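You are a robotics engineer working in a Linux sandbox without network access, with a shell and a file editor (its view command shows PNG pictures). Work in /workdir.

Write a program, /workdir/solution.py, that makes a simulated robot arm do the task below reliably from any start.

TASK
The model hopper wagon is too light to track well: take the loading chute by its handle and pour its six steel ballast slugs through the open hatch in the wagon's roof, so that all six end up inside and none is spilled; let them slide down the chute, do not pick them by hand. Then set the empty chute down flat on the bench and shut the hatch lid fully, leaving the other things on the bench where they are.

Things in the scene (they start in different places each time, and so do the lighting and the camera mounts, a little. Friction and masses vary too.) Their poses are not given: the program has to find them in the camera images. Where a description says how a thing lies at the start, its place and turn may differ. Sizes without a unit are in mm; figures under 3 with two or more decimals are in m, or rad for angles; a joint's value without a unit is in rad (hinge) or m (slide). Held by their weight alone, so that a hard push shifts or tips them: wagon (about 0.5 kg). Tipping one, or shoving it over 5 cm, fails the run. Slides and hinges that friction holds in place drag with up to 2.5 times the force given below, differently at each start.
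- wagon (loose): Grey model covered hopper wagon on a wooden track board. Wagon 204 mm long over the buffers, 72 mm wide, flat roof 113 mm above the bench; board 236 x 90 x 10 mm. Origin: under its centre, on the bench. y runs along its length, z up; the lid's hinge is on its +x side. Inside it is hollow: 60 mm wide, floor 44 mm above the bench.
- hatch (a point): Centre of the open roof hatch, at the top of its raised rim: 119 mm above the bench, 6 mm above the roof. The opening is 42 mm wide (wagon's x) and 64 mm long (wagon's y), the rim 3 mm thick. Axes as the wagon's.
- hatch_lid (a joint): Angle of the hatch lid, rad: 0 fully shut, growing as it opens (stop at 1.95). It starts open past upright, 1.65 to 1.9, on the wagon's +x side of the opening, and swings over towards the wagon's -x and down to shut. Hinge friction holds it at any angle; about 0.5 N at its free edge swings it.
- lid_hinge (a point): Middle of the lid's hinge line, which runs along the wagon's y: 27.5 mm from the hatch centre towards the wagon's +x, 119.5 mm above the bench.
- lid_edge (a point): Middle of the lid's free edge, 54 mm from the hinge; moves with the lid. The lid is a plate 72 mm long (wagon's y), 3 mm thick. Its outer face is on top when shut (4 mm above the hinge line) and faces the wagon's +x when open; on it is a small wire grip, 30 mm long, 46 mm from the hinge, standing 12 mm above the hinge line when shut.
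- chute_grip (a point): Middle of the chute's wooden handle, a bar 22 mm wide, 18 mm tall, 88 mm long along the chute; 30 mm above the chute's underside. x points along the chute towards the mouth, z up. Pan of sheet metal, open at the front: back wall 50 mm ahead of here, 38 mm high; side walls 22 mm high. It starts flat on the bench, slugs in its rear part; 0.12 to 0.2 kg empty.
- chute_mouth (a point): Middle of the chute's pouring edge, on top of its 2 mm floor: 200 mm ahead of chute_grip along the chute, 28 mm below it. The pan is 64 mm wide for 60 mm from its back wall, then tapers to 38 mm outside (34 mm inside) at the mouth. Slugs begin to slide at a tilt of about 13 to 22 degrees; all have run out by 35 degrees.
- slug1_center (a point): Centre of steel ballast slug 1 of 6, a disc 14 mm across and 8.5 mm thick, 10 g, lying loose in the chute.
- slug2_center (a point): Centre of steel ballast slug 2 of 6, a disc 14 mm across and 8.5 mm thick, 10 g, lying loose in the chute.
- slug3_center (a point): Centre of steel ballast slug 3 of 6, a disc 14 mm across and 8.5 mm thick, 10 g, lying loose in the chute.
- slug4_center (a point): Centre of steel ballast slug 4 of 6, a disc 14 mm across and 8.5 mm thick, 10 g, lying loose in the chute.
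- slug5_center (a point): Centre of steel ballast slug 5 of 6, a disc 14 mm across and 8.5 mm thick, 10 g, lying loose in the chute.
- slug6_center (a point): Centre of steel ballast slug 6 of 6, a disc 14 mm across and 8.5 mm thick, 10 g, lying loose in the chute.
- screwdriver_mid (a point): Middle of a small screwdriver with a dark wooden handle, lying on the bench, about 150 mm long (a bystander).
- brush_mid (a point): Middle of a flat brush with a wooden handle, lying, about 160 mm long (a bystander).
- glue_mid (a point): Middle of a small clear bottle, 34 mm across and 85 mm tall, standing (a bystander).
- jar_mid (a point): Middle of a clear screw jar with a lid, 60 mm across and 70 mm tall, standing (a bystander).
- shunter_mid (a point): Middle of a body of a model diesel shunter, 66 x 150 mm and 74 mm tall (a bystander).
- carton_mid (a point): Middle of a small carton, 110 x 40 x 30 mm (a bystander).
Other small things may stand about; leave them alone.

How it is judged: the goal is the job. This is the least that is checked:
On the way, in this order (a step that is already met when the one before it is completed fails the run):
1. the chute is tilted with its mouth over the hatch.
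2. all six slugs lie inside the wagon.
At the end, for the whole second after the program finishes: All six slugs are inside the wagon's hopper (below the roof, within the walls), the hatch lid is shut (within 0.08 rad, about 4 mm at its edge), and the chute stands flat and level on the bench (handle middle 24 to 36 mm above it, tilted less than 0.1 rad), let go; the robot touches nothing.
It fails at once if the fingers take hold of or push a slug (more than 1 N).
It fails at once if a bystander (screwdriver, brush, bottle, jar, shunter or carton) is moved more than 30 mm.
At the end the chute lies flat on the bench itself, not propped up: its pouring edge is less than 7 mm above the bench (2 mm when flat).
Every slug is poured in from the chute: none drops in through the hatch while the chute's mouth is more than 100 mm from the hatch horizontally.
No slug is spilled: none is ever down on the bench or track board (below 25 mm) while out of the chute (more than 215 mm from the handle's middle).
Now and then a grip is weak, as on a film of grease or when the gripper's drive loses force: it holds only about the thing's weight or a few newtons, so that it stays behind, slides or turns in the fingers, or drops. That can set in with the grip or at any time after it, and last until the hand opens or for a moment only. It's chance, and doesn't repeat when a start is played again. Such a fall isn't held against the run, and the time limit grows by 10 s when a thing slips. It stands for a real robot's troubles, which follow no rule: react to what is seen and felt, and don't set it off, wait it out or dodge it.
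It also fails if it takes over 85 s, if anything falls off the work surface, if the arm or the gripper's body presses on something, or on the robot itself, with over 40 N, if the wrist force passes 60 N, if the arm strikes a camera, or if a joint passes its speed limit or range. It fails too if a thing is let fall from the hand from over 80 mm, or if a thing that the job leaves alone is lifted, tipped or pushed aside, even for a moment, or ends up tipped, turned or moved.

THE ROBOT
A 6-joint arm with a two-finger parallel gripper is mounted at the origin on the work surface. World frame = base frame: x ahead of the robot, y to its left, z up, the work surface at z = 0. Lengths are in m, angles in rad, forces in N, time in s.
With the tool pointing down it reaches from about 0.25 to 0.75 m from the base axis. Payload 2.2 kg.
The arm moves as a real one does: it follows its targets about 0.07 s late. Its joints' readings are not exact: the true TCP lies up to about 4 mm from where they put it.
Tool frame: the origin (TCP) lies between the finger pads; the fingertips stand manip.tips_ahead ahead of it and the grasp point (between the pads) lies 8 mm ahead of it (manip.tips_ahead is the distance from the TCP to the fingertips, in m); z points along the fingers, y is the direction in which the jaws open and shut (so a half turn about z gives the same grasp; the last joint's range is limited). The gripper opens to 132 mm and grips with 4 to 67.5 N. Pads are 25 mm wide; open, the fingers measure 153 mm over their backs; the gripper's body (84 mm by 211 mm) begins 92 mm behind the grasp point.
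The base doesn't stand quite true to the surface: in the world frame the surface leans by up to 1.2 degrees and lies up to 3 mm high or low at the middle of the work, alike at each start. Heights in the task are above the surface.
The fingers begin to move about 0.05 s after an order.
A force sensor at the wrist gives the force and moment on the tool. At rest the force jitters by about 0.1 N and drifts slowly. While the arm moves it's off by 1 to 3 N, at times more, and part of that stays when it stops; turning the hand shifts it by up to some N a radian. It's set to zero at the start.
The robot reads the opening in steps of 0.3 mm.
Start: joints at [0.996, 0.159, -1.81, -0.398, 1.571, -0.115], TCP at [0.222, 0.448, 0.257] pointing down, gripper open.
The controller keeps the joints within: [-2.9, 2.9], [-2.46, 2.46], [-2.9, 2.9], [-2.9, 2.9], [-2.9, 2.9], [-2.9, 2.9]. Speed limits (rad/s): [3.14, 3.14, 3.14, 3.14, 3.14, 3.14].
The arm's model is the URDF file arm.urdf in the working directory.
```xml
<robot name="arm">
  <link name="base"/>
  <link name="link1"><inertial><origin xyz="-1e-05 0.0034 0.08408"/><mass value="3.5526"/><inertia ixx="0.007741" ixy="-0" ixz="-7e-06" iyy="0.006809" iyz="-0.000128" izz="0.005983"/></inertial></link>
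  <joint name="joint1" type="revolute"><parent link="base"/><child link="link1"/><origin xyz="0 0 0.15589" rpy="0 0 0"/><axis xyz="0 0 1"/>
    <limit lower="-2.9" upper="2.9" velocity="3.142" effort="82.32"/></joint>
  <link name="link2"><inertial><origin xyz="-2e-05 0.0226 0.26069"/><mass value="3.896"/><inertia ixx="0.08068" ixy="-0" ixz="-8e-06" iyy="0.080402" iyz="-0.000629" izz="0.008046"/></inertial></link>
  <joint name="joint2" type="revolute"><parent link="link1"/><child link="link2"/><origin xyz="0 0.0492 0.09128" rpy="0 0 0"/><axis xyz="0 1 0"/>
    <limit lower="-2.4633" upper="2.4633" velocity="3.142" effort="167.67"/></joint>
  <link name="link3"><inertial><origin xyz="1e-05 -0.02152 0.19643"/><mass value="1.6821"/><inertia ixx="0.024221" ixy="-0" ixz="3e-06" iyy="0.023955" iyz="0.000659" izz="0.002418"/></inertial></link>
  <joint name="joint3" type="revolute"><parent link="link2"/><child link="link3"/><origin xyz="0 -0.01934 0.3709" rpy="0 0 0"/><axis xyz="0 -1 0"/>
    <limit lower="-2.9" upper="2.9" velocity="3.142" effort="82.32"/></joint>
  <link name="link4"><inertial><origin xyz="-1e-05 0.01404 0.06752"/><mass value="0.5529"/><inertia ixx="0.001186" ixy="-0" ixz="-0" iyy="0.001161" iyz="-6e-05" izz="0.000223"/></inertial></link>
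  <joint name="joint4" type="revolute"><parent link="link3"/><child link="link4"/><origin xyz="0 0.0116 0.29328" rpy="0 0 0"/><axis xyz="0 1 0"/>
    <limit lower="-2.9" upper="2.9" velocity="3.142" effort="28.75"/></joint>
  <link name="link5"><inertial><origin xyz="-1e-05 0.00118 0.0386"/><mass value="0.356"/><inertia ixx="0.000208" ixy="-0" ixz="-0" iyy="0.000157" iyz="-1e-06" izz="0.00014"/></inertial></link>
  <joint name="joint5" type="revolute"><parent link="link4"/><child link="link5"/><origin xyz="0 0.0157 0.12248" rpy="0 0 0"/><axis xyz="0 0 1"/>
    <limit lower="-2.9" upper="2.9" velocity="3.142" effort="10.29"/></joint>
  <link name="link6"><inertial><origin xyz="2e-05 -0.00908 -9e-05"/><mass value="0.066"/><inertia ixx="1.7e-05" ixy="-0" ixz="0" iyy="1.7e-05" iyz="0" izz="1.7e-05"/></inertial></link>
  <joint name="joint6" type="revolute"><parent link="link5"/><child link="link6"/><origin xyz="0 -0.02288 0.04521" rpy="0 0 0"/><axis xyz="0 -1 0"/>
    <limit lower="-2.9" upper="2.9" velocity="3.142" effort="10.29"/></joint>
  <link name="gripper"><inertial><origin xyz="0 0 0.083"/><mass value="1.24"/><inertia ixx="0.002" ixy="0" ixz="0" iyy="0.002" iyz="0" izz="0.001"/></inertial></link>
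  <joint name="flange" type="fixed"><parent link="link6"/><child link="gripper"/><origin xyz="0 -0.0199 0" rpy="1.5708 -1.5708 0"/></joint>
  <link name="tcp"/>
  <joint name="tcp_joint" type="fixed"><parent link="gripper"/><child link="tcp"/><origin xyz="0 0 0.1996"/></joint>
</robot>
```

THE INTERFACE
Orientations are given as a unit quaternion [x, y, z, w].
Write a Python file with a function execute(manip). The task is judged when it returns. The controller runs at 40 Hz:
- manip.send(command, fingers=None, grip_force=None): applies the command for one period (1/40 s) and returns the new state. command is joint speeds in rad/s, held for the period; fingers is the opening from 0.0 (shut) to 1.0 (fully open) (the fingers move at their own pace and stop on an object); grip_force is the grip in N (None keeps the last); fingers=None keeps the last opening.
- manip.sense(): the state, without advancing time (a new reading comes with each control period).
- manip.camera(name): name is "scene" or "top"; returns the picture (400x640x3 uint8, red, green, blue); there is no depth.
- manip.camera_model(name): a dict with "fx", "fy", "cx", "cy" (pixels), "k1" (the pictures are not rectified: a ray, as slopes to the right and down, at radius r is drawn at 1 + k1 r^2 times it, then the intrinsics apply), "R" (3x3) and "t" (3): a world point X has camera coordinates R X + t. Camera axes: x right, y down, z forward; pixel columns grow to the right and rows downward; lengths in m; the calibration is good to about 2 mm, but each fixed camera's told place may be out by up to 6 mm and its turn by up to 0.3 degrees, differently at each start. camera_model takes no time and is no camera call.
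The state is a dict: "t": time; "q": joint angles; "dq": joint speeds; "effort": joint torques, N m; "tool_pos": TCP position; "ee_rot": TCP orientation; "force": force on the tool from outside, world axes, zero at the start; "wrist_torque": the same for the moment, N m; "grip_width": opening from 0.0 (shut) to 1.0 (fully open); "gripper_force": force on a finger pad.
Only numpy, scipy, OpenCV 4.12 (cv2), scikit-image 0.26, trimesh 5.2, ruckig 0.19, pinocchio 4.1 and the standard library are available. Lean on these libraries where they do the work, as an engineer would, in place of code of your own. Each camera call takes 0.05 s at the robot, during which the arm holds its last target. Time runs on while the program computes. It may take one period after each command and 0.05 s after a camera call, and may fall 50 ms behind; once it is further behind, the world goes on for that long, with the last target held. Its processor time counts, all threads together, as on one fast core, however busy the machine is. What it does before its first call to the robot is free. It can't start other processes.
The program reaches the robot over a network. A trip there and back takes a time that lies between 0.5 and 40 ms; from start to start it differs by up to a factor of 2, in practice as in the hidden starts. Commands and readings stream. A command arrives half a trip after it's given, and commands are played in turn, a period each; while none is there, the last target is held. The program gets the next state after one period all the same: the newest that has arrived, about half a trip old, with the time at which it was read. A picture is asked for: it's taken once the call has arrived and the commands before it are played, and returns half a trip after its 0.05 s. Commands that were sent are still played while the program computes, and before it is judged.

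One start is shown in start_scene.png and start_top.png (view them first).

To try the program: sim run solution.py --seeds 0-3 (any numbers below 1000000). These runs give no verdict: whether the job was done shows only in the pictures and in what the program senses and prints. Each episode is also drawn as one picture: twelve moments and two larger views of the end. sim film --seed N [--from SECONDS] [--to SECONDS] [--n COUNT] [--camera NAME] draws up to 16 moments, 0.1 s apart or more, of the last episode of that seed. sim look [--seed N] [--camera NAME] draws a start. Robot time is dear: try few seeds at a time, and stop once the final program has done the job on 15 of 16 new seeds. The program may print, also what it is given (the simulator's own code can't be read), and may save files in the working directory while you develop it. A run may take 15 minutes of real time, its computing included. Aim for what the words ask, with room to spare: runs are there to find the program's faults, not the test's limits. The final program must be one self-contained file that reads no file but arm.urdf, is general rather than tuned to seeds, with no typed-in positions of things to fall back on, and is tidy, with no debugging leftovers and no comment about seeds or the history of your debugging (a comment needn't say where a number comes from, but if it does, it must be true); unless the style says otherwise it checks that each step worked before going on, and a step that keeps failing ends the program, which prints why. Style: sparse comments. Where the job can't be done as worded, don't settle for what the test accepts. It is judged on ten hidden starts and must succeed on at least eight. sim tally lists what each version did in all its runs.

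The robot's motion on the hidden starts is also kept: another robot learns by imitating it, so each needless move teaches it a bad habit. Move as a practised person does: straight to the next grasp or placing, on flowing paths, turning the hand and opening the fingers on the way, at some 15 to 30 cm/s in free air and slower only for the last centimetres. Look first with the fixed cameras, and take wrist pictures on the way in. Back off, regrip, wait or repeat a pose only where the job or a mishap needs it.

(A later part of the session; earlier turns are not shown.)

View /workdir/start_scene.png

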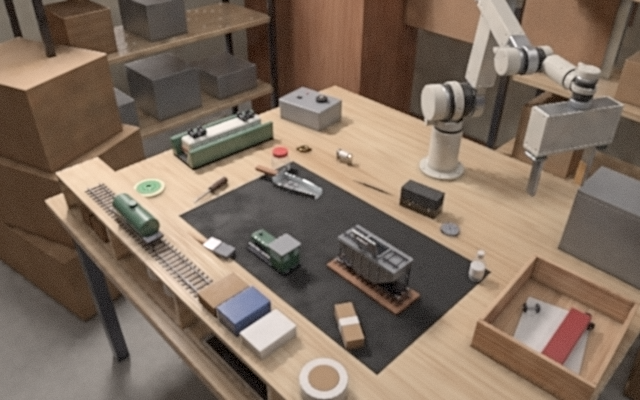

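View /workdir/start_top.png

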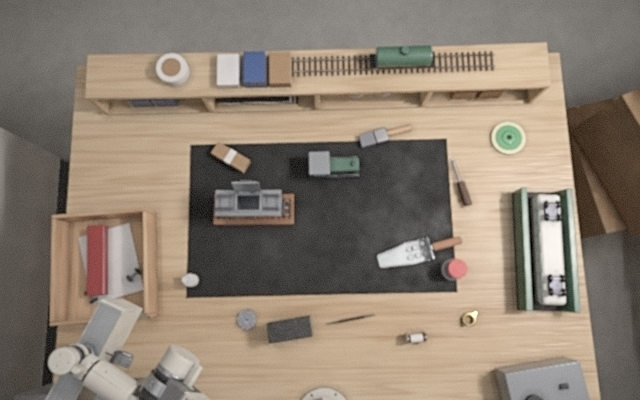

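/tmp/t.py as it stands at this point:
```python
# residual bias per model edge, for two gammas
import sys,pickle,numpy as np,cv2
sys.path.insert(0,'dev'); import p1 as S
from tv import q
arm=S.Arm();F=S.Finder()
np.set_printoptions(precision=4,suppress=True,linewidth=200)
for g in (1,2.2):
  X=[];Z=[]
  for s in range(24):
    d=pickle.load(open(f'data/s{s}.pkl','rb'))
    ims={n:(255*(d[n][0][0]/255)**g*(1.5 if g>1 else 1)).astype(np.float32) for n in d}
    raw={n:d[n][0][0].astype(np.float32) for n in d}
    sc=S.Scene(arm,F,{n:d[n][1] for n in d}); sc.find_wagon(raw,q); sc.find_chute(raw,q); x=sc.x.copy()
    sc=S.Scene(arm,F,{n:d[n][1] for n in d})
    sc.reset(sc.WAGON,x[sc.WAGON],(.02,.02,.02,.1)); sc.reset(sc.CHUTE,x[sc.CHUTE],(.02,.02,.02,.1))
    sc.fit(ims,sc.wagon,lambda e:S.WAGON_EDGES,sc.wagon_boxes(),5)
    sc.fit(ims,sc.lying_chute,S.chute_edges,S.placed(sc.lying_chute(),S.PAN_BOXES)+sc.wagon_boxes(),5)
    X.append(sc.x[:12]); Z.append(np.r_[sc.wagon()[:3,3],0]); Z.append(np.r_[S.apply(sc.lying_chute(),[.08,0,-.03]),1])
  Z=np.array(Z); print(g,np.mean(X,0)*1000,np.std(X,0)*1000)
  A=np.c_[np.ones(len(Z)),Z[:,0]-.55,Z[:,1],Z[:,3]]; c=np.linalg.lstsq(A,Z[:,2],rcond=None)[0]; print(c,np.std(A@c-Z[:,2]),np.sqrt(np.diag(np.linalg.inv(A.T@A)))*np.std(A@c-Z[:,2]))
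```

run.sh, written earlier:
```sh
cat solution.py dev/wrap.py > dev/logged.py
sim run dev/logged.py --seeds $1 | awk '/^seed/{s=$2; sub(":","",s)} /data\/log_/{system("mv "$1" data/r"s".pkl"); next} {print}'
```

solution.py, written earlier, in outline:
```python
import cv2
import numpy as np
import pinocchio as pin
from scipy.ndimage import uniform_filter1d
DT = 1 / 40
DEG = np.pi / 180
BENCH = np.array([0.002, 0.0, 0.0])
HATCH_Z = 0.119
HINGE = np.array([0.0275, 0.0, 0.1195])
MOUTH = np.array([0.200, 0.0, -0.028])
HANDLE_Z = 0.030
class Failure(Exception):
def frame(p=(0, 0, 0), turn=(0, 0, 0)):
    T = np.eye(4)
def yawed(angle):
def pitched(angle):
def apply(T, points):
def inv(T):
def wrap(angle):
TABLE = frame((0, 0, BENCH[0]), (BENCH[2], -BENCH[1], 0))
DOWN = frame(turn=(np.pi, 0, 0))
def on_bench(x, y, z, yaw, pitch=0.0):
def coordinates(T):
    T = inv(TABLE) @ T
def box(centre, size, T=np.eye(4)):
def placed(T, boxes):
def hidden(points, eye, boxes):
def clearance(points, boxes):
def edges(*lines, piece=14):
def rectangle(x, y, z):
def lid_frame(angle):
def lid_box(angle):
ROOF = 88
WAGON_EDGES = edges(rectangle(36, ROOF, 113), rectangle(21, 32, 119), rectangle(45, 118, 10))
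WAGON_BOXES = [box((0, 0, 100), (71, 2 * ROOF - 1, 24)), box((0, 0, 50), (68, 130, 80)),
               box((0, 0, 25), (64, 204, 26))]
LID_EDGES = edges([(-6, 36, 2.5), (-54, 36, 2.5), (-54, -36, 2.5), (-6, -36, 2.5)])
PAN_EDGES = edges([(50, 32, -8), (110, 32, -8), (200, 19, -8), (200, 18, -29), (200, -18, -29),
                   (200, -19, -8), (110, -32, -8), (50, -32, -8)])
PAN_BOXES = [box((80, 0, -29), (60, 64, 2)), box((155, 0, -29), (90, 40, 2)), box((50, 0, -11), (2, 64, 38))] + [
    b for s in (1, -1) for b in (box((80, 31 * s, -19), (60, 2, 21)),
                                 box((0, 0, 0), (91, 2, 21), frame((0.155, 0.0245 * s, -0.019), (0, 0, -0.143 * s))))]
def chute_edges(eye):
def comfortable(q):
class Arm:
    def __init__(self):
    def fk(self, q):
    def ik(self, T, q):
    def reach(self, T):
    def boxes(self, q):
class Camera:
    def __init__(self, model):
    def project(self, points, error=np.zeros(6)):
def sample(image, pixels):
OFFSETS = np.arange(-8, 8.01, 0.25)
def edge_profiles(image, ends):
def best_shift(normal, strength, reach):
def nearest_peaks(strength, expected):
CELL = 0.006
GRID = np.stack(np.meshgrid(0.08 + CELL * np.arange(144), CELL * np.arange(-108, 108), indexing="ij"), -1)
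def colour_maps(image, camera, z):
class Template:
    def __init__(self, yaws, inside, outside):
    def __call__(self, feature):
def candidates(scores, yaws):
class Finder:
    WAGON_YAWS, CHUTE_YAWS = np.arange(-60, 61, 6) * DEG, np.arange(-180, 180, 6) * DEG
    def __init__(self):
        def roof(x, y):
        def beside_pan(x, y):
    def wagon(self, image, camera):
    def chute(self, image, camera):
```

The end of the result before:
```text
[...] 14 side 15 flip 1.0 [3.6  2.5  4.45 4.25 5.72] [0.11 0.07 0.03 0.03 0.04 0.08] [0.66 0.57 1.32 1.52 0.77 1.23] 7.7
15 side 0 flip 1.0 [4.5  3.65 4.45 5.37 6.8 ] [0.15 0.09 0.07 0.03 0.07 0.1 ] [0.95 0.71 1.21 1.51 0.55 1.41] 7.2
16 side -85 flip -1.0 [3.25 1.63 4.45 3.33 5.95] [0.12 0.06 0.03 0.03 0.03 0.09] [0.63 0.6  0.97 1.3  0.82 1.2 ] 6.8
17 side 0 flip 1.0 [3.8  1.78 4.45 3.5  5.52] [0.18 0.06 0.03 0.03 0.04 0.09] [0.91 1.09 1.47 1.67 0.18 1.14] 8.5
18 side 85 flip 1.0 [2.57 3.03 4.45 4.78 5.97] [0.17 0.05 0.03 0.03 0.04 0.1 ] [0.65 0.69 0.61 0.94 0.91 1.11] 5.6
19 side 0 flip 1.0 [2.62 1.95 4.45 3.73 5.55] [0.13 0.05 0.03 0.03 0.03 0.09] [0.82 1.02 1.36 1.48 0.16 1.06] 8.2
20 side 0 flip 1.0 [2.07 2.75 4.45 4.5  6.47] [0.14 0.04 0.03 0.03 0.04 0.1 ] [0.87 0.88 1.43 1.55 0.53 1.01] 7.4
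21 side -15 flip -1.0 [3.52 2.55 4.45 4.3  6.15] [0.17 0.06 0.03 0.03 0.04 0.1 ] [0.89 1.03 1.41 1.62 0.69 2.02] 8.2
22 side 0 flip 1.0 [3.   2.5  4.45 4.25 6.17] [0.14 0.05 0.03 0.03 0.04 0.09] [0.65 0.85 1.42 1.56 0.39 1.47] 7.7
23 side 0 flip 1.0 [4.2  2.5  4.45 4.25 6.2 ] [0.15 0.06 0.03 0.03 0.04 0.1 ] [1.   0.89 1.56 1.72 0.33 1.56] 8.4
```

```bash
cd /workdir; time bash dev/run.sh 4; bash dev/run.sh 2; ls pics
```

```text
seed 4: ran (20.9 s, 0.3 s of it while the program computed)
  peaks (forces smoothed over 0.04 s; joint_speed as a share of its limit): {'wrist_N': 6.42, 'joint_speed': 0.56}
  printed:
    grasp 4.6 0.021810516772438802 0.0 (np.float64(0.8461538461538461), array([-2.9,  1.6,  0.1]), array([-0.2, -0.1,  0. ,  0.4,  0.1,  0.2]))
    hover 6.575 (np.float64(0.6829268292682927), array([2.6, 1. , 0.3]), array([ 0. , -0.1,  0.2,  0.9,  0.3,  0.4]))
    poured 10.0167 (np.float64(0.84), array([-2. ,  0.5,  0.1]), array([-0.1, -0. ,  0.1,  1.2,  3.8,  0.9]))
    back 11.2583 (np.float64(0.6097560975609756), array([-0.7, -0.5, -1. ]), array([ 0. , -0.1,  0.1,  2.2,  8.2,  1. ]))
    down 13.9167 [ 6.26619534e-01 -8.53859341e-02  3.00161961e-02 -1.86075304e+00
     -7.61069755e-11] [ 0.62393354 -0.09969246  0.04362435] [ 0.62258129 -0.09933442  0.03983676]
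    lid 18.4917 [ 0.57309883  0.07417702  0.11941582 -0.25457374 -0.26179939] [ 0.57379812  0.07429781  0.12115296 -0.25441396 -0.26426752]
    lid seen 0.1
seed 4 drawn, picture: /workdir/pics/film_27_4.png
1 run
seed 2: ran (20.86 s, 0.24 s of it while the program computed)
  peaks (forces smoothed over 0.04 s; joint_speed as a share of its limit): {'wrist_N': 4.72, 'joint_speed': 0.47}
  printed:
    grasp 4.0917 0.021541251133272894 85.0 (np.float64(0.8863636363636364), array([0.9, 2.4, 0.1]), array([-0. ,  0. , -0.1,  0.2,  0.3,  0.2]))
    hover 6.1917 (np.float64(1.0), array([ 3.3, -0.1,  1.2]), array([ 0.8, -0.3,  0.1,  0.2, -2.4, -2.8]))
    poured 9.625 (np.float64(0.8571428571428571), array([-0.2,  0.3,  0.3]), array([ 0.6, -0.3,  0.2,  0.3, -2.5, -3.6]))
    back 10.8583 (np.float64(0.775), array([-0.1,  0.5, -0.7]), array([ 0.7, -0.3,  0.1,  0.8,  0.2, -3.5]))
    down 13.7167 [ 4.53636248e-01 -7.20128391e-02  2.96020457e-02 -3.34323071e-01
      1.99578736e-09] [ 0.46937239 -0.07706829  0.04192823] [ 0.4677348  -0.07668659  0.0398292 ]
    lid 18.4667 [ 0.63889276  0.21260212  0.11970721 -0.24418352 -0.26179939] [ 0.63947378  0.21282397  0.12139268 -0.24410816 -0.26386518]
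    lid seen 0.1
seed 2 drawn, picture: /workdir/pics/film_28_2.png
1 run
film_27_4.png
film_28_2.png
look_1.png
look_2.png
look_3.png

real	0m40.722s
user	0m0.045s
sys	0m0.025s
```

View /workdir/pics/film_27_4.png

```bash
cd /workdir; cat > dev/plot.py <<'E'
import sys,pickle,numpy as np,cv2
sys.path.insert(0,'.'); import solution as S
arm=S.Arm()
def series(k):
    d=pickle.load(open(f'data/r{k}.pkl','rb')); L=d['log']
    g=lambda n:np.array([l[2][n] for l in L])
    T=np.array([arm.fk(q) for q in g('q')]); R=T[:,:3,:3]
    return d,g('t'),g('force'),np.einsum('nji,nj->ni',R,g('wrist_torque')),g('gripper_force'),g('grip_width')*132,T,g
def panel(t,Y,name,w=1500,h=210):
    Y=np.array(Y).reshape(len(t),-1); im=np.full((h,w,3),255,np.uint8); lo,hi=Y.min(),Y.max()+1e-9
    for s in range(int(t[-1])+1):
        x=int(s/t[-1]*w); cv2.line(im,(x,0),(x,h),(225,)*3); cv2.putText(im,str(s),(x,h-2),0,.35,(0,0,0))
    y0=int(h-12-(0-lo)/(hi-lo)*(h-24)); cv2.line(im,(0,y0),(w,y0),(180,)*3)
    for y,c in zip(Y.T,[(0,0,255),(0,160,0),(255,0,0),(0,0,0),(200,0,200),(0,200,200)]):
        cv2.polylines(im,[np.c_[t/t[-1]*w,h-12-(y-lo)/(hi-lo)*(h-24)].astype(np.int32)],False,c,1,cv2.LINE_AA)
    cv2.putText(im,f'{name} {lo:.3f}..{hi:.3f}',(5,14),0,.5,(0,0,0)); return im
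if __name__=='__main__':
  o=[]
  for k in sys.argv[1:]:
    d,t,F,M,gf,w,T,g=series(k)
    tgt=g('q')[0]+np.cumsum([l[0] for l in d['log']],0)/40
    o+=[panel(t,F,k+' F'),panel(t,M,'M tool'),panel(t,np.c_[gf,w,T[:,2,3]*300],'grip,width,z')]
    if len(sys.argv)<3:o+=[panel(t,tgt-g('q'),'q err')]
  cv2.imwrite('/tmp/p.png',np.vstack(o))
E
cat > dev/pics.py <<'E'
import sys,pickle,numpy as np,cv2
sys.path.insert(0,'.'); sys.path.insert(0,'dev'); import solution as S, tv
tv.S=S; arm=S.Arm(); rows=[]
for k in sys.argv[1:]:
    d=pickle.load(open(f'data/r{k}.pkl','rb')); P=d['pics']; sc=S.Scene(arm,None,d['models']); r={'top':[],'scene':[]}
    for i,(n,name,im,x,_,qg,lid) in enumerate(P):
        if i<2: continue
        j=(i//2+1)*2; sc.x,sc.q_grasp=(P[j][3],P[j][5]) if j<len(P) else (d['x'],qg); sc.lid=lid
        q=d['log'][min(n,len(d['log'])-1)][2]['q']
        if j<len(P) and sc.q_grasp is not None:
            T=sc.hand(q)@sc.hold(); seg=sc.visible(name,T,S.chute_edges,S.placed(T,S.PAN_BOXES)+sc.wagon_boxes()+arm.boxes(q))
            r[name].append(tv.tile(sc,name,im,T,seg,(.12,0,-.02),r=50,f=4))
        else: r[name].append(tv.tile(sc,name,im,sc.wagon(),S.apply(S.lid_frame(0),S.LID_EDGES)[:0],(0,0,.1)))
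    rows+=[np.hstack(v) for v in r.values()]
W=max(r.shape[1] for r in rows)
cv2.imwrite('/tmp/q.png',np.vstack([np.pad(r,((0,0),(0,W-r.shape[1]),(0,0))) for r in rows]))
E
python dev/plot.py 4 2; python dev/pics.py 4 2
```

View /tmp/p.png

View /tmp/q.png

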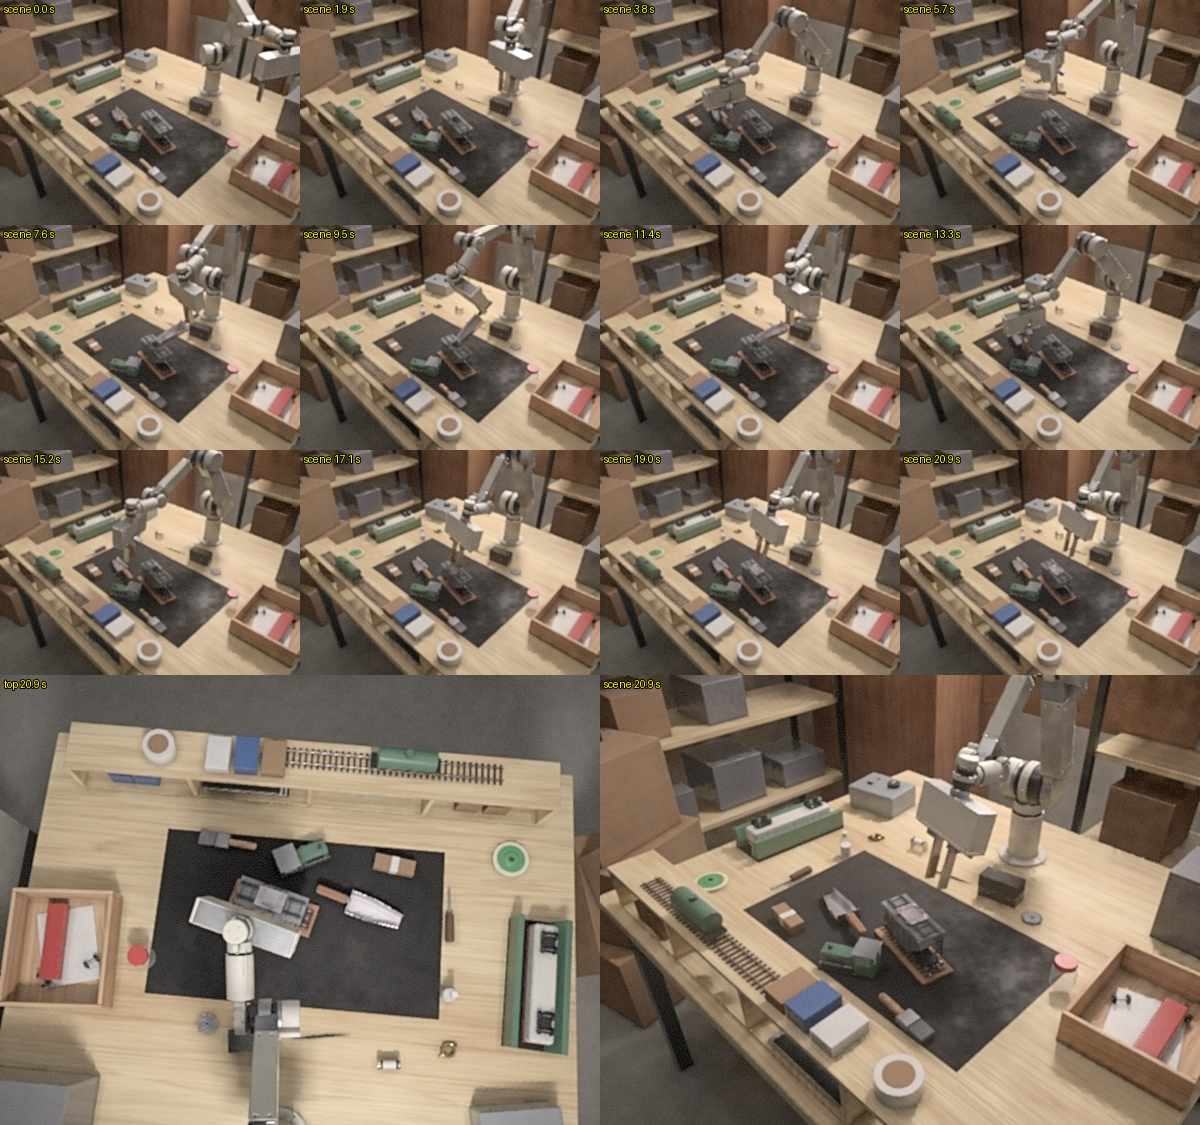

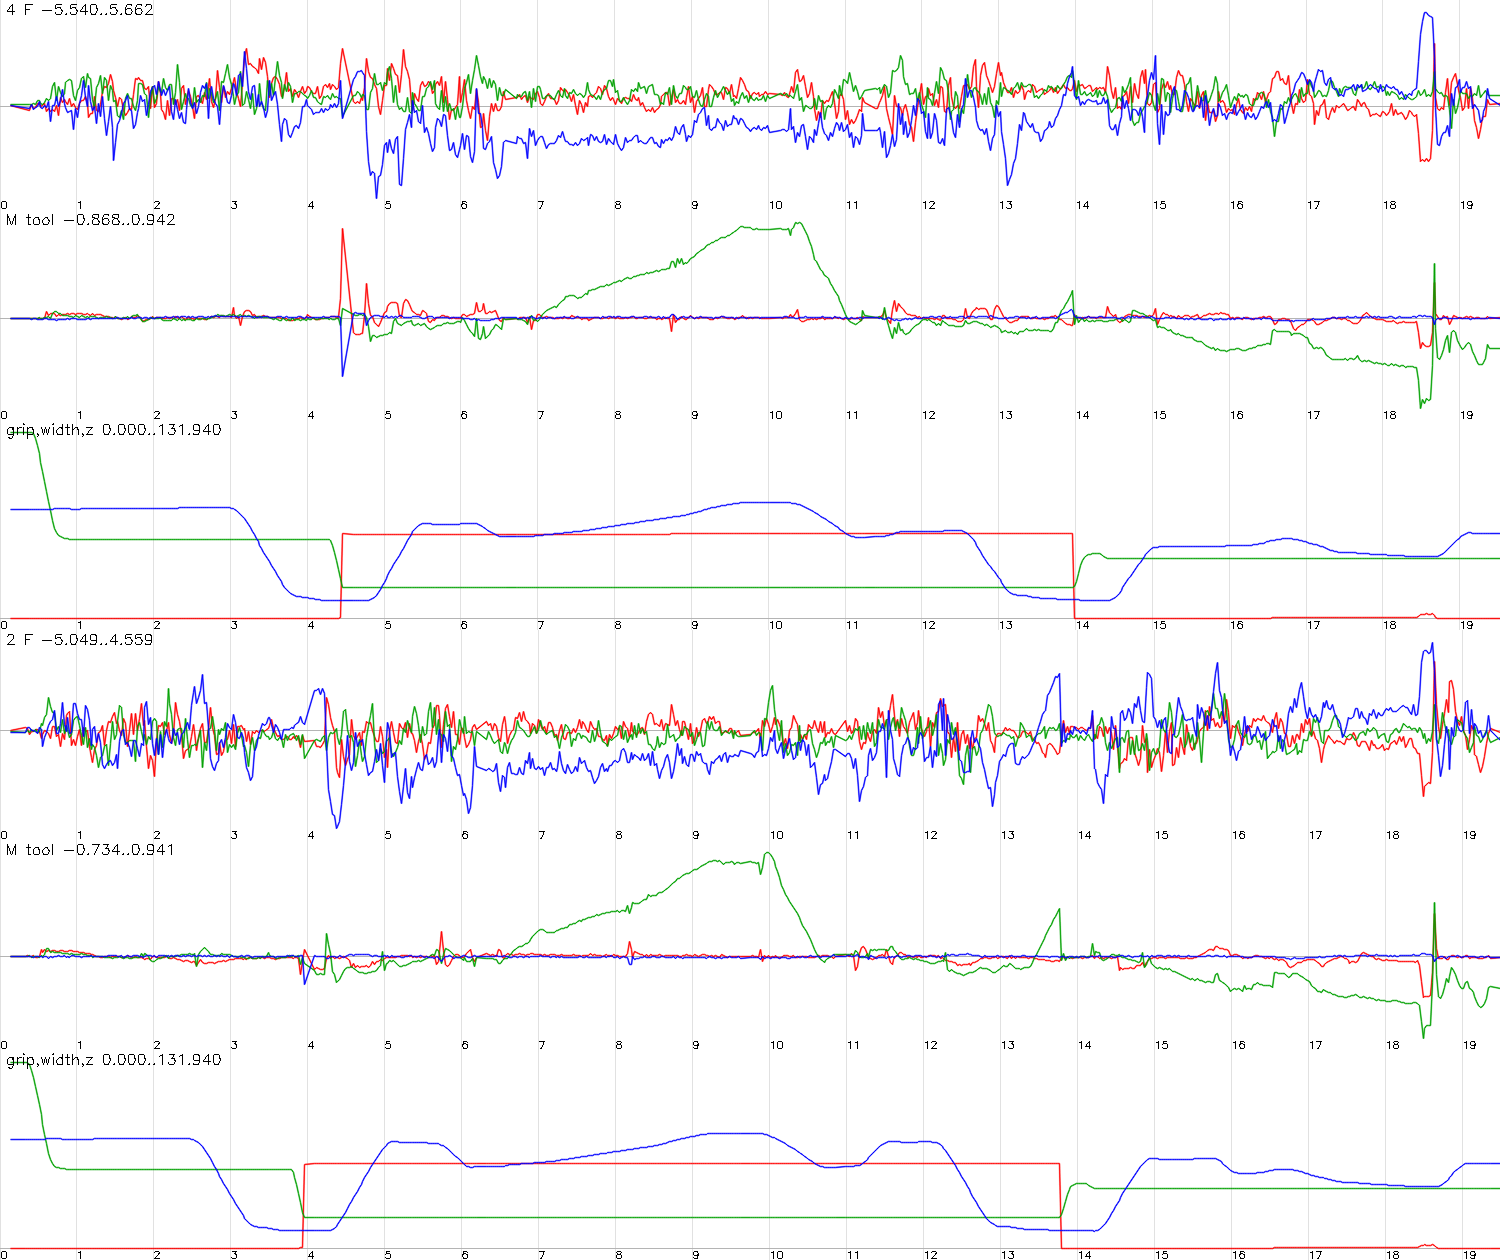

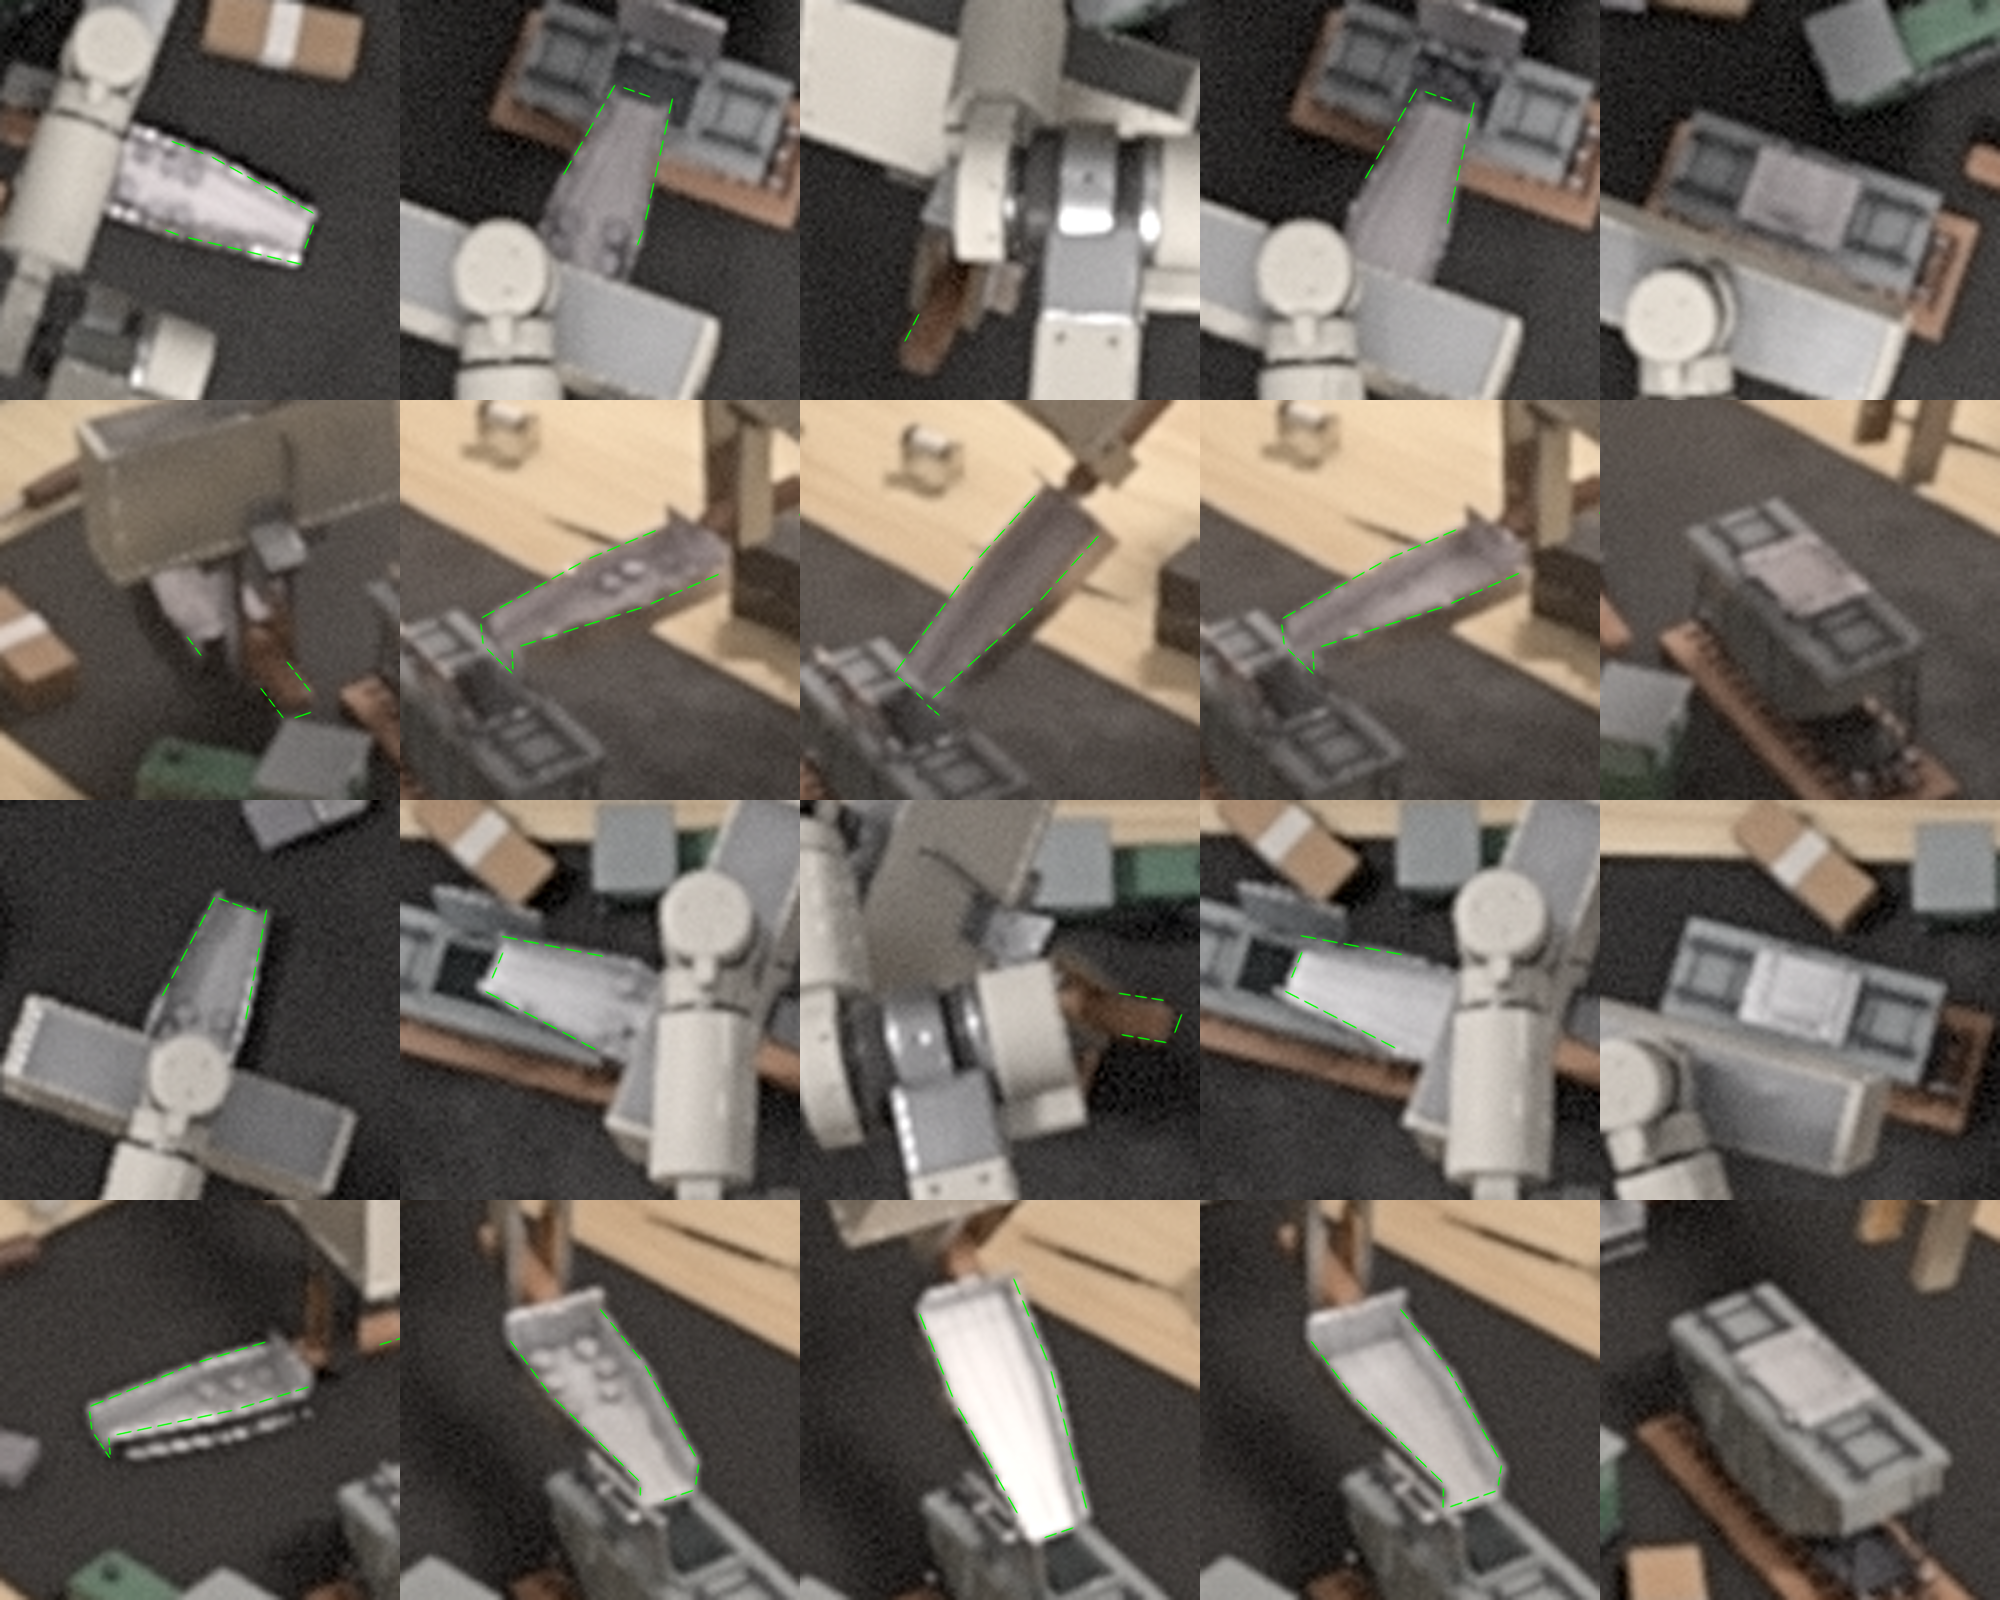

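```bash
cd /workdir; python dev/plot.py 2; cat > /tmp/t.py <<'E'
import sys; sys.path.insert(0,'dev'); from plot import *
np.set_printoptions(precision=3,suppress=True,linewidth=200)
d,t,F,M,gf,w,T,g=series(2)
for i in range(len(t)):
    if 3.75<t[i]<4.6 or 18.3<t[i]<18.8 or 6<t[i]<6.5 or 10.6<t[i]<11.1: print('%.3f'%t[i],F[i],M[i],gf[i].round(1),w[i].round(1),(T[i,:3,3]*1000).round(1),d['log'][i][0])
E
python /tmp/t.py
```

View /tmp/p.png

```text
3.758 [-0.486 -0.285  0.04 ] [-0.012  0.009  0.001] 0.0 56.0 [468.6 -77.7  41.1] [0. 0. 0. 0. 0. 0.]
3.783 [-0.47  -0.245  0.121] [-0.011  0.002  0.01 ] 0.0 56.0 [468.6 -77.7  41. ] [0. 0. 0. 0. 0. 0.]
3.808 [-0.343 -0.179  0.1  ] [-0.014  0.006  0.005] 0.0 53.9 [468.6 -77.7  41. ] [0. 0. 0. 0. 0. 0.]
3.833 [-0.449 -0.267  0.221] [-0.012 -0.003  0.002] 0.0 49.8 [468.6 -77.7  41. ] [0. 0. 0. 0. 0. 0.]
3.858 [-0.256 -0.518  0.371] [-0.01   0.002  0.004] 0.0 44.7 [468.6 -77.7  41. ] [0. 0. 0. 0. 0. 0.]
3.883 [-0.42  -0.261  0.38 ] [-0.016  0.007  0.002] 0.0 38.5 [468.5 -77.7  40.9] [0. 0. 0. 0. 0. 0.]
3.908 [-0.913 -0.721  0.719] [-0.161 -0.069  0.013] 0.3 32.0 [468.5 -77.7  40.9] [0. 0. 0. 0. 0. 0.]
3.933 [-0.279 -0.241  0.42 ] [-0.043 -0.008  0.007] 0.1 25.3 [468.5 -77.7  40.9] [0. 0. 0. 0. 0. 0.]
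3.958 [-0.574 -1.436  0.314] [ 0.064 -0.061 -0.256] 59.3 21.8 [468.5 -77.7  40.8] [0. 0. 0. 0. 0. 0.]
4.092 [-0.525 -0.537  2.047] [-0.119 -0.128  0.005] 59.6 21.5 [468.5 -77.7  40.8] [0. 0. 0. 0. 0. 0.]
4.117 [-0.84  -0.494  2.073] [-0.101 -0.161  0.004] 59.6 21.5 [468.5 -77.7  40.7] [ 0.    -0.005  0.001  0.005 -0.     0.   ]
4.142 [-0.846 -0.509  2.132] [-0.112 -0.159  0.001] 59.6 21.5 [468.5 -77.7  40.7] [ 0.    -0.032  0.004  0.036 -0.     0.   ]
4.167 [-0.901 -0.594  1.87 ] [-0.116 -0.156 -0.003] 59.6 21.5 [468.5 -77.7  40.7] [ 0.    -0.084  0.011  0.095 -0.     0.   ]
4.192 [-0.755 -0.366  2.173] [-0.118 -0.159  0.003] 59.6 21.5 [468.4 -77.7  40.7] [ 0.    -0.159  0.021  0.18  -0.001  0.   ]
4.217 [-0.535 -0.284  1.907] [-0.107 -0.163  0.002] 59.6 21.5 [468.4 -77.7  40.7] [ 0.001 -0.252  0.035  0.287 -0.001  0.001]
4.242 [ 1.668 -1.06  -0.722] [-0.018  0.209 -0.019] 59.6 21.5 [468.3 -77.6  40.8] [ 0.001 -0.358  0.052  0.41  -0.001  0.001]
4.267 [ 1.315 -0.384 -3.042] [ 0.006  0.106 -0.02 ] 59.6 21.5 [467.4 -77.4  41.1] [ 0.001 -0.468  0.078  0.546 -0.001  0.001]
4.292 [ 0.669 -0.129 -3.688] [-0.018  0.025  0.003] 59.6 21.5 [466.2 -77.   42. ] [ 0.001 -0.578  0.103  0.682 -0.001  0.001]
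4.317 [ 0.245 -0.154 -4.368] [-0.004 -0.134 -0.004] 59.6 21.5 [464.8 -76.6  43.8] [ 0.001 -0.68   0.135  0.815 -0.001  0.001]
4.342 [-0.054 -0.104 -4.421] [-0.019 -0.165  0.002] 59.6 21.5 [463.3 -76.2  46.5] [ 0.001 -0.767  0.171  0.938 -0.001  0.001]
4.367 [-1.938  0.106 -5.049] [-0.005 -0.231 -0.005] 59.6 21.5 [462.  -75.8  50.4] [ 0.001 -0.833  0.209  1.043 -0.001  0.001]
4.392 [-2.173 -0.396 -4.975] [-0.01  -0.222 -0.005] 59.6 21.5 [461.2 -75.6  55.5] [ 0.001 -0.876  0.248  1.124 -0.001  0.001]
4.417 [-2.461 -0.759 -4.69 ] [-0.017 -0.209  0.012] 59.6 21.5 [460.9 -75.5  61.7] [ 0.001 -0.892  0.284  1.175 -0.001 -0.001]
4.442 [-0.475 -0.219 -3.851] [-0.009 -0.172  0.001] 59.6 21.5 [461.  -75.5  68.9] [ 0.004 -0.88   0.318  1.199 -0.001 -0.014]
4.467 [-1.372  0.973 -2.855] [-0.003 -0.134 -0.006] 59.6 21.5 [461.4 -75.6  76.7] [ 0.011 -0.854  0.353  1.21  -0.001 -0.041]
4.492 [-1.826  1.073 -1.689] [-0.013 -0.111  0.004] 59.6 21.5 [461.9 -75.8  85. ] [ 0.02  -0.825  0.393  1.222 -0.001 -0.081]
4.517 [-1.522  0.031 -0.286] [-0.017 -0.096  0.005] 59.6 21.5 [462.5 -76.   93.4] [ 0.032 -0.791  0.436  1.234 -0.001 -0.134]
4.542 [-1.264 -0.391 -1.615] [-0.035 -0.1    0.019] 59.6 21.5 [463.2 -76.1 101.8] [ 0.046 -0.754  0.482  1.246 -0.    -0.197]
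4.567 [ 0.558 -0.289 -2.101] [-0.096 -0.09   0.015] 59.6 21.5 [463.8 -76.3 110.2] [ 0.063 -0.712  0.531  1.257  0.    -0.27 ]
4.592 [-0.292 -0.646 -1.665] [-0.06  -0.108  0.011] 59.6 21.5 [464.5 -76.2 118.4] [ 0.082 -0.668  0.582  1.268 -0.    -0.351]
6.017 [-0.003 -0.145 -3.37 ] [-0.012 -0.034  0.005] 59.6 21.5 [583.   26.9 200.1] [-0.     0.081 -0.109 -0.191  0.    -0.   ]
6.042 [-0.373  0.715 -3.275] [-0.001 -0.013  0.006] 59.6 21.5 [582.6  26.9 196.6] [-0.     0.037 -0.049 -0.085  0.    -0.   ]
6.067 [-0.877 -0.143 -3.568] [ 0.026 -0.044 -0.004] 59.6 21.5 [582.2  26.9 193.8] [-0.     0.008 -0.011 -0.018  0.    -0.   ]
6.092 [-0.737 -0.077 -4.291] [ 0.049 -0.043 -0.013] 59.6 21.5 [581.9  26.9 192.1] [0. 0. 0. 0. 0. 0.]
6.117 [-0.482 -0.097 -4.01 ] [ 0.059 -0.047 -0.013] 59.6 21.5 [581.9  26.9 191.3] [0. 0. 0. 0. 0. 0.]
6.142 [ 0.164 -0.066 -2.837] [-0.011 -0.015 -0.004] 59.6 21.5 [582.2  26.9 191.3] [0. 0. 0. 0. 0. 0.]
6.167 [ 0.287 -0.793 -0.844] [-0.049 -0.086  0.005] 59.6 21.5 [582.5  26.8 191.7] [0. 0. 0. 0. 0. 0.]
6.192 [ 0.047 -0.083 -1.863] [-0.008 -0.013 -0.001] 59.6 21.5 [582.7  27.  191.8] [0. 0. 0. 0. 0. 0.]
6.325 [ 0.456 -0.478 -2.089] [ 0.023 -0.019 -0.002] 59.6 21.5 [582.8  28.  191.8] [0. 0. 0. 0. 0. 0.]
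6.350 [ 0.257 -0.089 -2.001] [ 0.016 -0.014  0.002] 59.6 21.5 [582.7  28.2 191.8] [ 0.001  0.     0.001  0.002 -0.002  0.001]
6.375 [ 0.327 -0.252 -2.047] [ 0.011 -0.015 -0.001] 59.6 21.5 [582.8  28.3 191.9] [ 0.008  0.002  0.01   0.014 -0.016  0.008]
6.400 [-0.007 -0.516 -2.134] [ 0.015 -0.018  0.004] 59.6 21.5 [582.7  28.4 191.8] [ 0.021  0.005  0.025  0.035 -0.042  0.02 ]
6.425 [ 0.341 -0.674 -2.099] [ 0.008 -0.025  0.004] 59.6 21.5 [582.7  28.4 191.9] [ 0.039  0.01   0.046  0.065 -0.078  0.037]
6.450 [ 0.204 -0.585 -1.728] [ 0.    -0.025  0.005] 59.6 21.5 [582.7  28.4 191.9] [ 0.059  0.015  0.07   0.099 -0.118  0.057]
6.475 [-0.398 -0.499 -2.68 ] [ 0.063 -0.063 -0.004] 59.6 21.5 [582.7  28.4 191.9] [ 0.08   0.02   0.094  0.134 -0.16   0.077]
10.608 [ 0.151 -1.387 -2.437] [0.004 0.029 0.001] 60.0 21.5 [581.8  34.3 198.1] [-0.204 -0.019 -0.35  -0.485  0.399 -0.217]
10.633 [-0.104 -1.082 -3.305] [ 0.005 -0.003 -0.004] 60.0 21.5 [581.3  33.2 195.6] [-0.154 -0.011 -0.262 -0.366  0.304 -0.163]
10.658 [ 0.455 -0.657 -2.825] [ 0.001 -0.024 -0.005] 60.0 21.5 [580.9  32.2 193.4] [-0.108 -0.007 -0.183 -0.256  0.214 -0.114]
10.683 [-0.096 -0.703 -2.743] [ 0.006 -0.038 -0.002] 60.0 21.5 [580.6  31.5 191.7] [-0.068 -0.003 -0.114 -0.16   0.135 -0.071]
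10.708 [ 0.475 -0.388 -2.297] [ 0.007 -0.055  0.001] 60.0 21.5 [580.4  30.9 190.5] [-0.036 -0.001 -0.06  -0.084  0.071 -0.038]
10.733 [-0.399 -0.799 -2.594] [ 0.009 -0.034 -0.001] 60.0 21.5 [580.4  30.6 189.7] [-0.014 -0.    -0.023 -0.032  0.027 -0.014]
10.758 [-0.142 -0.585 -2.482] [ 0.013 -0.017 -0.   ] 60.0 21.5 [580.5  30.4 189.3] [-0.002 -0.    -0.003 -0.005  0.004 -0.002]
10.783 [-0.18  -0.64  -2.006] [-0.    -0.01  -0.003] 60.0 21.5 [580.7  30.3 189.4] [0. 0. 0. 0. 0. 0.]
10.808 [ 0.099 -0.314 -1.631] [ 0.002 -0.001  0.002] 60.0 21.5 [581.   30.3 189.8] [0. 0. 0. 0. 0. 0.]
10.833 [-0.143 -0.892 -1.016] [-0.014  0.015  0.017] 60.0 21.5 [581.3  30.3 190.3] [0. 0. 0. 0. 0. 0.]
10.858 [-0.227 -0.283 -0.978] [-0.001  0.022  0.002] 60.0 21.5 [581.6  30.3 190.7] [0. 0. 0. 0. 0. 0.]
10.992 [ 0.507 -0.524 -1.334] [0.02  0.022 0.003] 60.0 21.5 [582.1  29.9 192.5] [0. 0. 0. 0. 0. 0.]
11.017 [-0.067 -0.488 -1.176] [0.01  0.014 0.008] 60.0 21.5 [582.2  29.7 192.7] [ 0.    -0.004  0.005  0.009 -0.     0.   ]
11.042 [ 0.223 -0.247 -1.217] [0.003 0.022 0.007] 60.0 21.5 [582.3  29.6 192.9] [ 0.    -0.028  0.036  0.064 -0.     0.   ]
11.067 [-0.167 -0.468 -1.446] [0.023 0.015 0.001] 60.0 21.5 [582.3  29.5 193.1] [ 0.    -0.069  0.092  0.161 -0.     0.   ]
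11.092 [ 0.012 -0.167 -1.971] [0.013 0.007 0.   ] 60.0 21.5 [582.3  29.3 193.3] [ 0.    -0.119  0.161  0.28  -0.     0.   ]
18.317 [-0.437  0.189  0.977] [-0.045 -0.42   0.005] 0.4 42.0 [646.  210.8 146.1] [-0.     0.018 -0.009 -0.026  0.    -0.   ]
18.342 [-0.445  0.05   0.803] [-0.042 -0.421  0.01 ] 0.4 42.0 [646.  210.8 145.8] [-0.     0.018 -0.009 -0.026  0.    -0.   ]
18.367 [-0.876  0.085  1.338] [-0.048 -0.415  0.015] 0.4 42.0 [646.  210.8 145.6] [-0.     0.018 -0.009 -0.026  0.    -0.   ]
18.392 [-0.965  0.099  0.774] [-0.05  -0.416  0.013] 0.4 42.0 [646.  210.8 145.3] [-0.     0.018 -0.009 -0.026  0.    -0.   ]
18.417 [-1.208 -0.1    0.833] [-0.038 -0.425  0.008] 0.4 42.0 [646.  210.8 145.1] [-0.     0.018 -0.009 -0.026  0.    -0.   ]
18.442 [-1.193  0.14   1.731] [-0.083 -0.439  0.011] 0.7 42.0 [646.  210.8 144.8] [-0.     0.018 -0.009 -0.026  0.    -0.   ]
18.467 [-2.334  0.011  3.511] [-0.227 -0.584  0.025] 1.4 42.0 [646.1 210.8 144.7] [-0.     0.018 -0.008 -0.026  0.    -0.   ]
18.492 [-3.405 -0.426  4.055] [-0.371 -0.734  0.031] 2.1 42.0 [646.1 210.8 144.6] [-0.    -0.003  0.002  0.005  0.    -0.   ]
18.517 [-2.924 -0.186  4.142] [-0.358 -0.653  0.024] 2.2 42.0 [646.3 210.8 144.6] [-0.    -0.023  0.011  0.034  0.    -0.   ]
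18.542 [-2.826 -0.66   4.095] [-0.362 -0.619  0.019] 2.0 42.0 [646.3 210.8 144.6] [-0.    -0.059  0.029  0.088  0.    -0.   ]
18.567 [-2.678 -0.42   3.962] [-0.362 -0.619  0.015] 1.9 42.0 [646.3 210.8 144.6] [-0.    -0.106  0.052  0.158  0.    -0.   ]
18.592 [-2.74  -0.556  4.023] [-0.355 -0.618  0.02 ] 2.0 42.0 [646.3 210.8 144.6] [-0.    -0.156  0.079  0.235  0.    -0.   ]
18.617 [-1.131 -0.073  4.559] [-0.147 -0.231  0.005] 2.3 42.0 [646.2 210.8 144.6] [-0.    -0.201  0.105  0.306  0.    -0.   ]
18.642 [3.555 1.326 3.108] [ 0.383  0.491 -0.049] 1.5 42.0 [645.8 210.7 144.6] [-0.    -0.234  0.128  0.362  0.    -0.   ]
18.667 [ 1.311 -0.498 -0.431] [ 0.072 -0.159 -0.018] 0.2 42.0 [644.8 210.4 144.8] [-0.    -0.25   0.143  0.393  0.    -0.   ]
18.692 [ 0.21  -0.709 -1.302] [-0.02  -0.363 -0.005] 0.0 42.0 [643.5 210.1 145.6] [ 0.002 -0.254  0.143  0.397 -0.     0.002]
18.717 [-0.402 -0.004 -2.412] [-0.022 -0.375  0.002] 0.0 42.0 [642.6 209.8 147.4] [ 0.012 -0.274  0.103  0.378 -0.003  0.012]
18.742 [ 0.298  0.892 -1.844] [-0.019 -0.342  0.001] 0.0 42.0 [642.1 209.7 150.2] [ 0.031 -0.314  0.025  0.343 -0.007  0.031]
18.767 [ 0.877  0.362 -0.744] [ 0.003 -0.283 -0.01 ] 0.0 42.0 [641.9 209.6 153.9] [ 0.057 -0.369 -0.078  0.298 -0.013  0.056]
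18.792 [ 1.567 -0.117  0.206] [-0.031 -0.195 -0.015] 0.0 42.0 [641.7 209.6 158.1] [ 0.084 -0.429 -0.189  0.251 -0.019  0.083]
```

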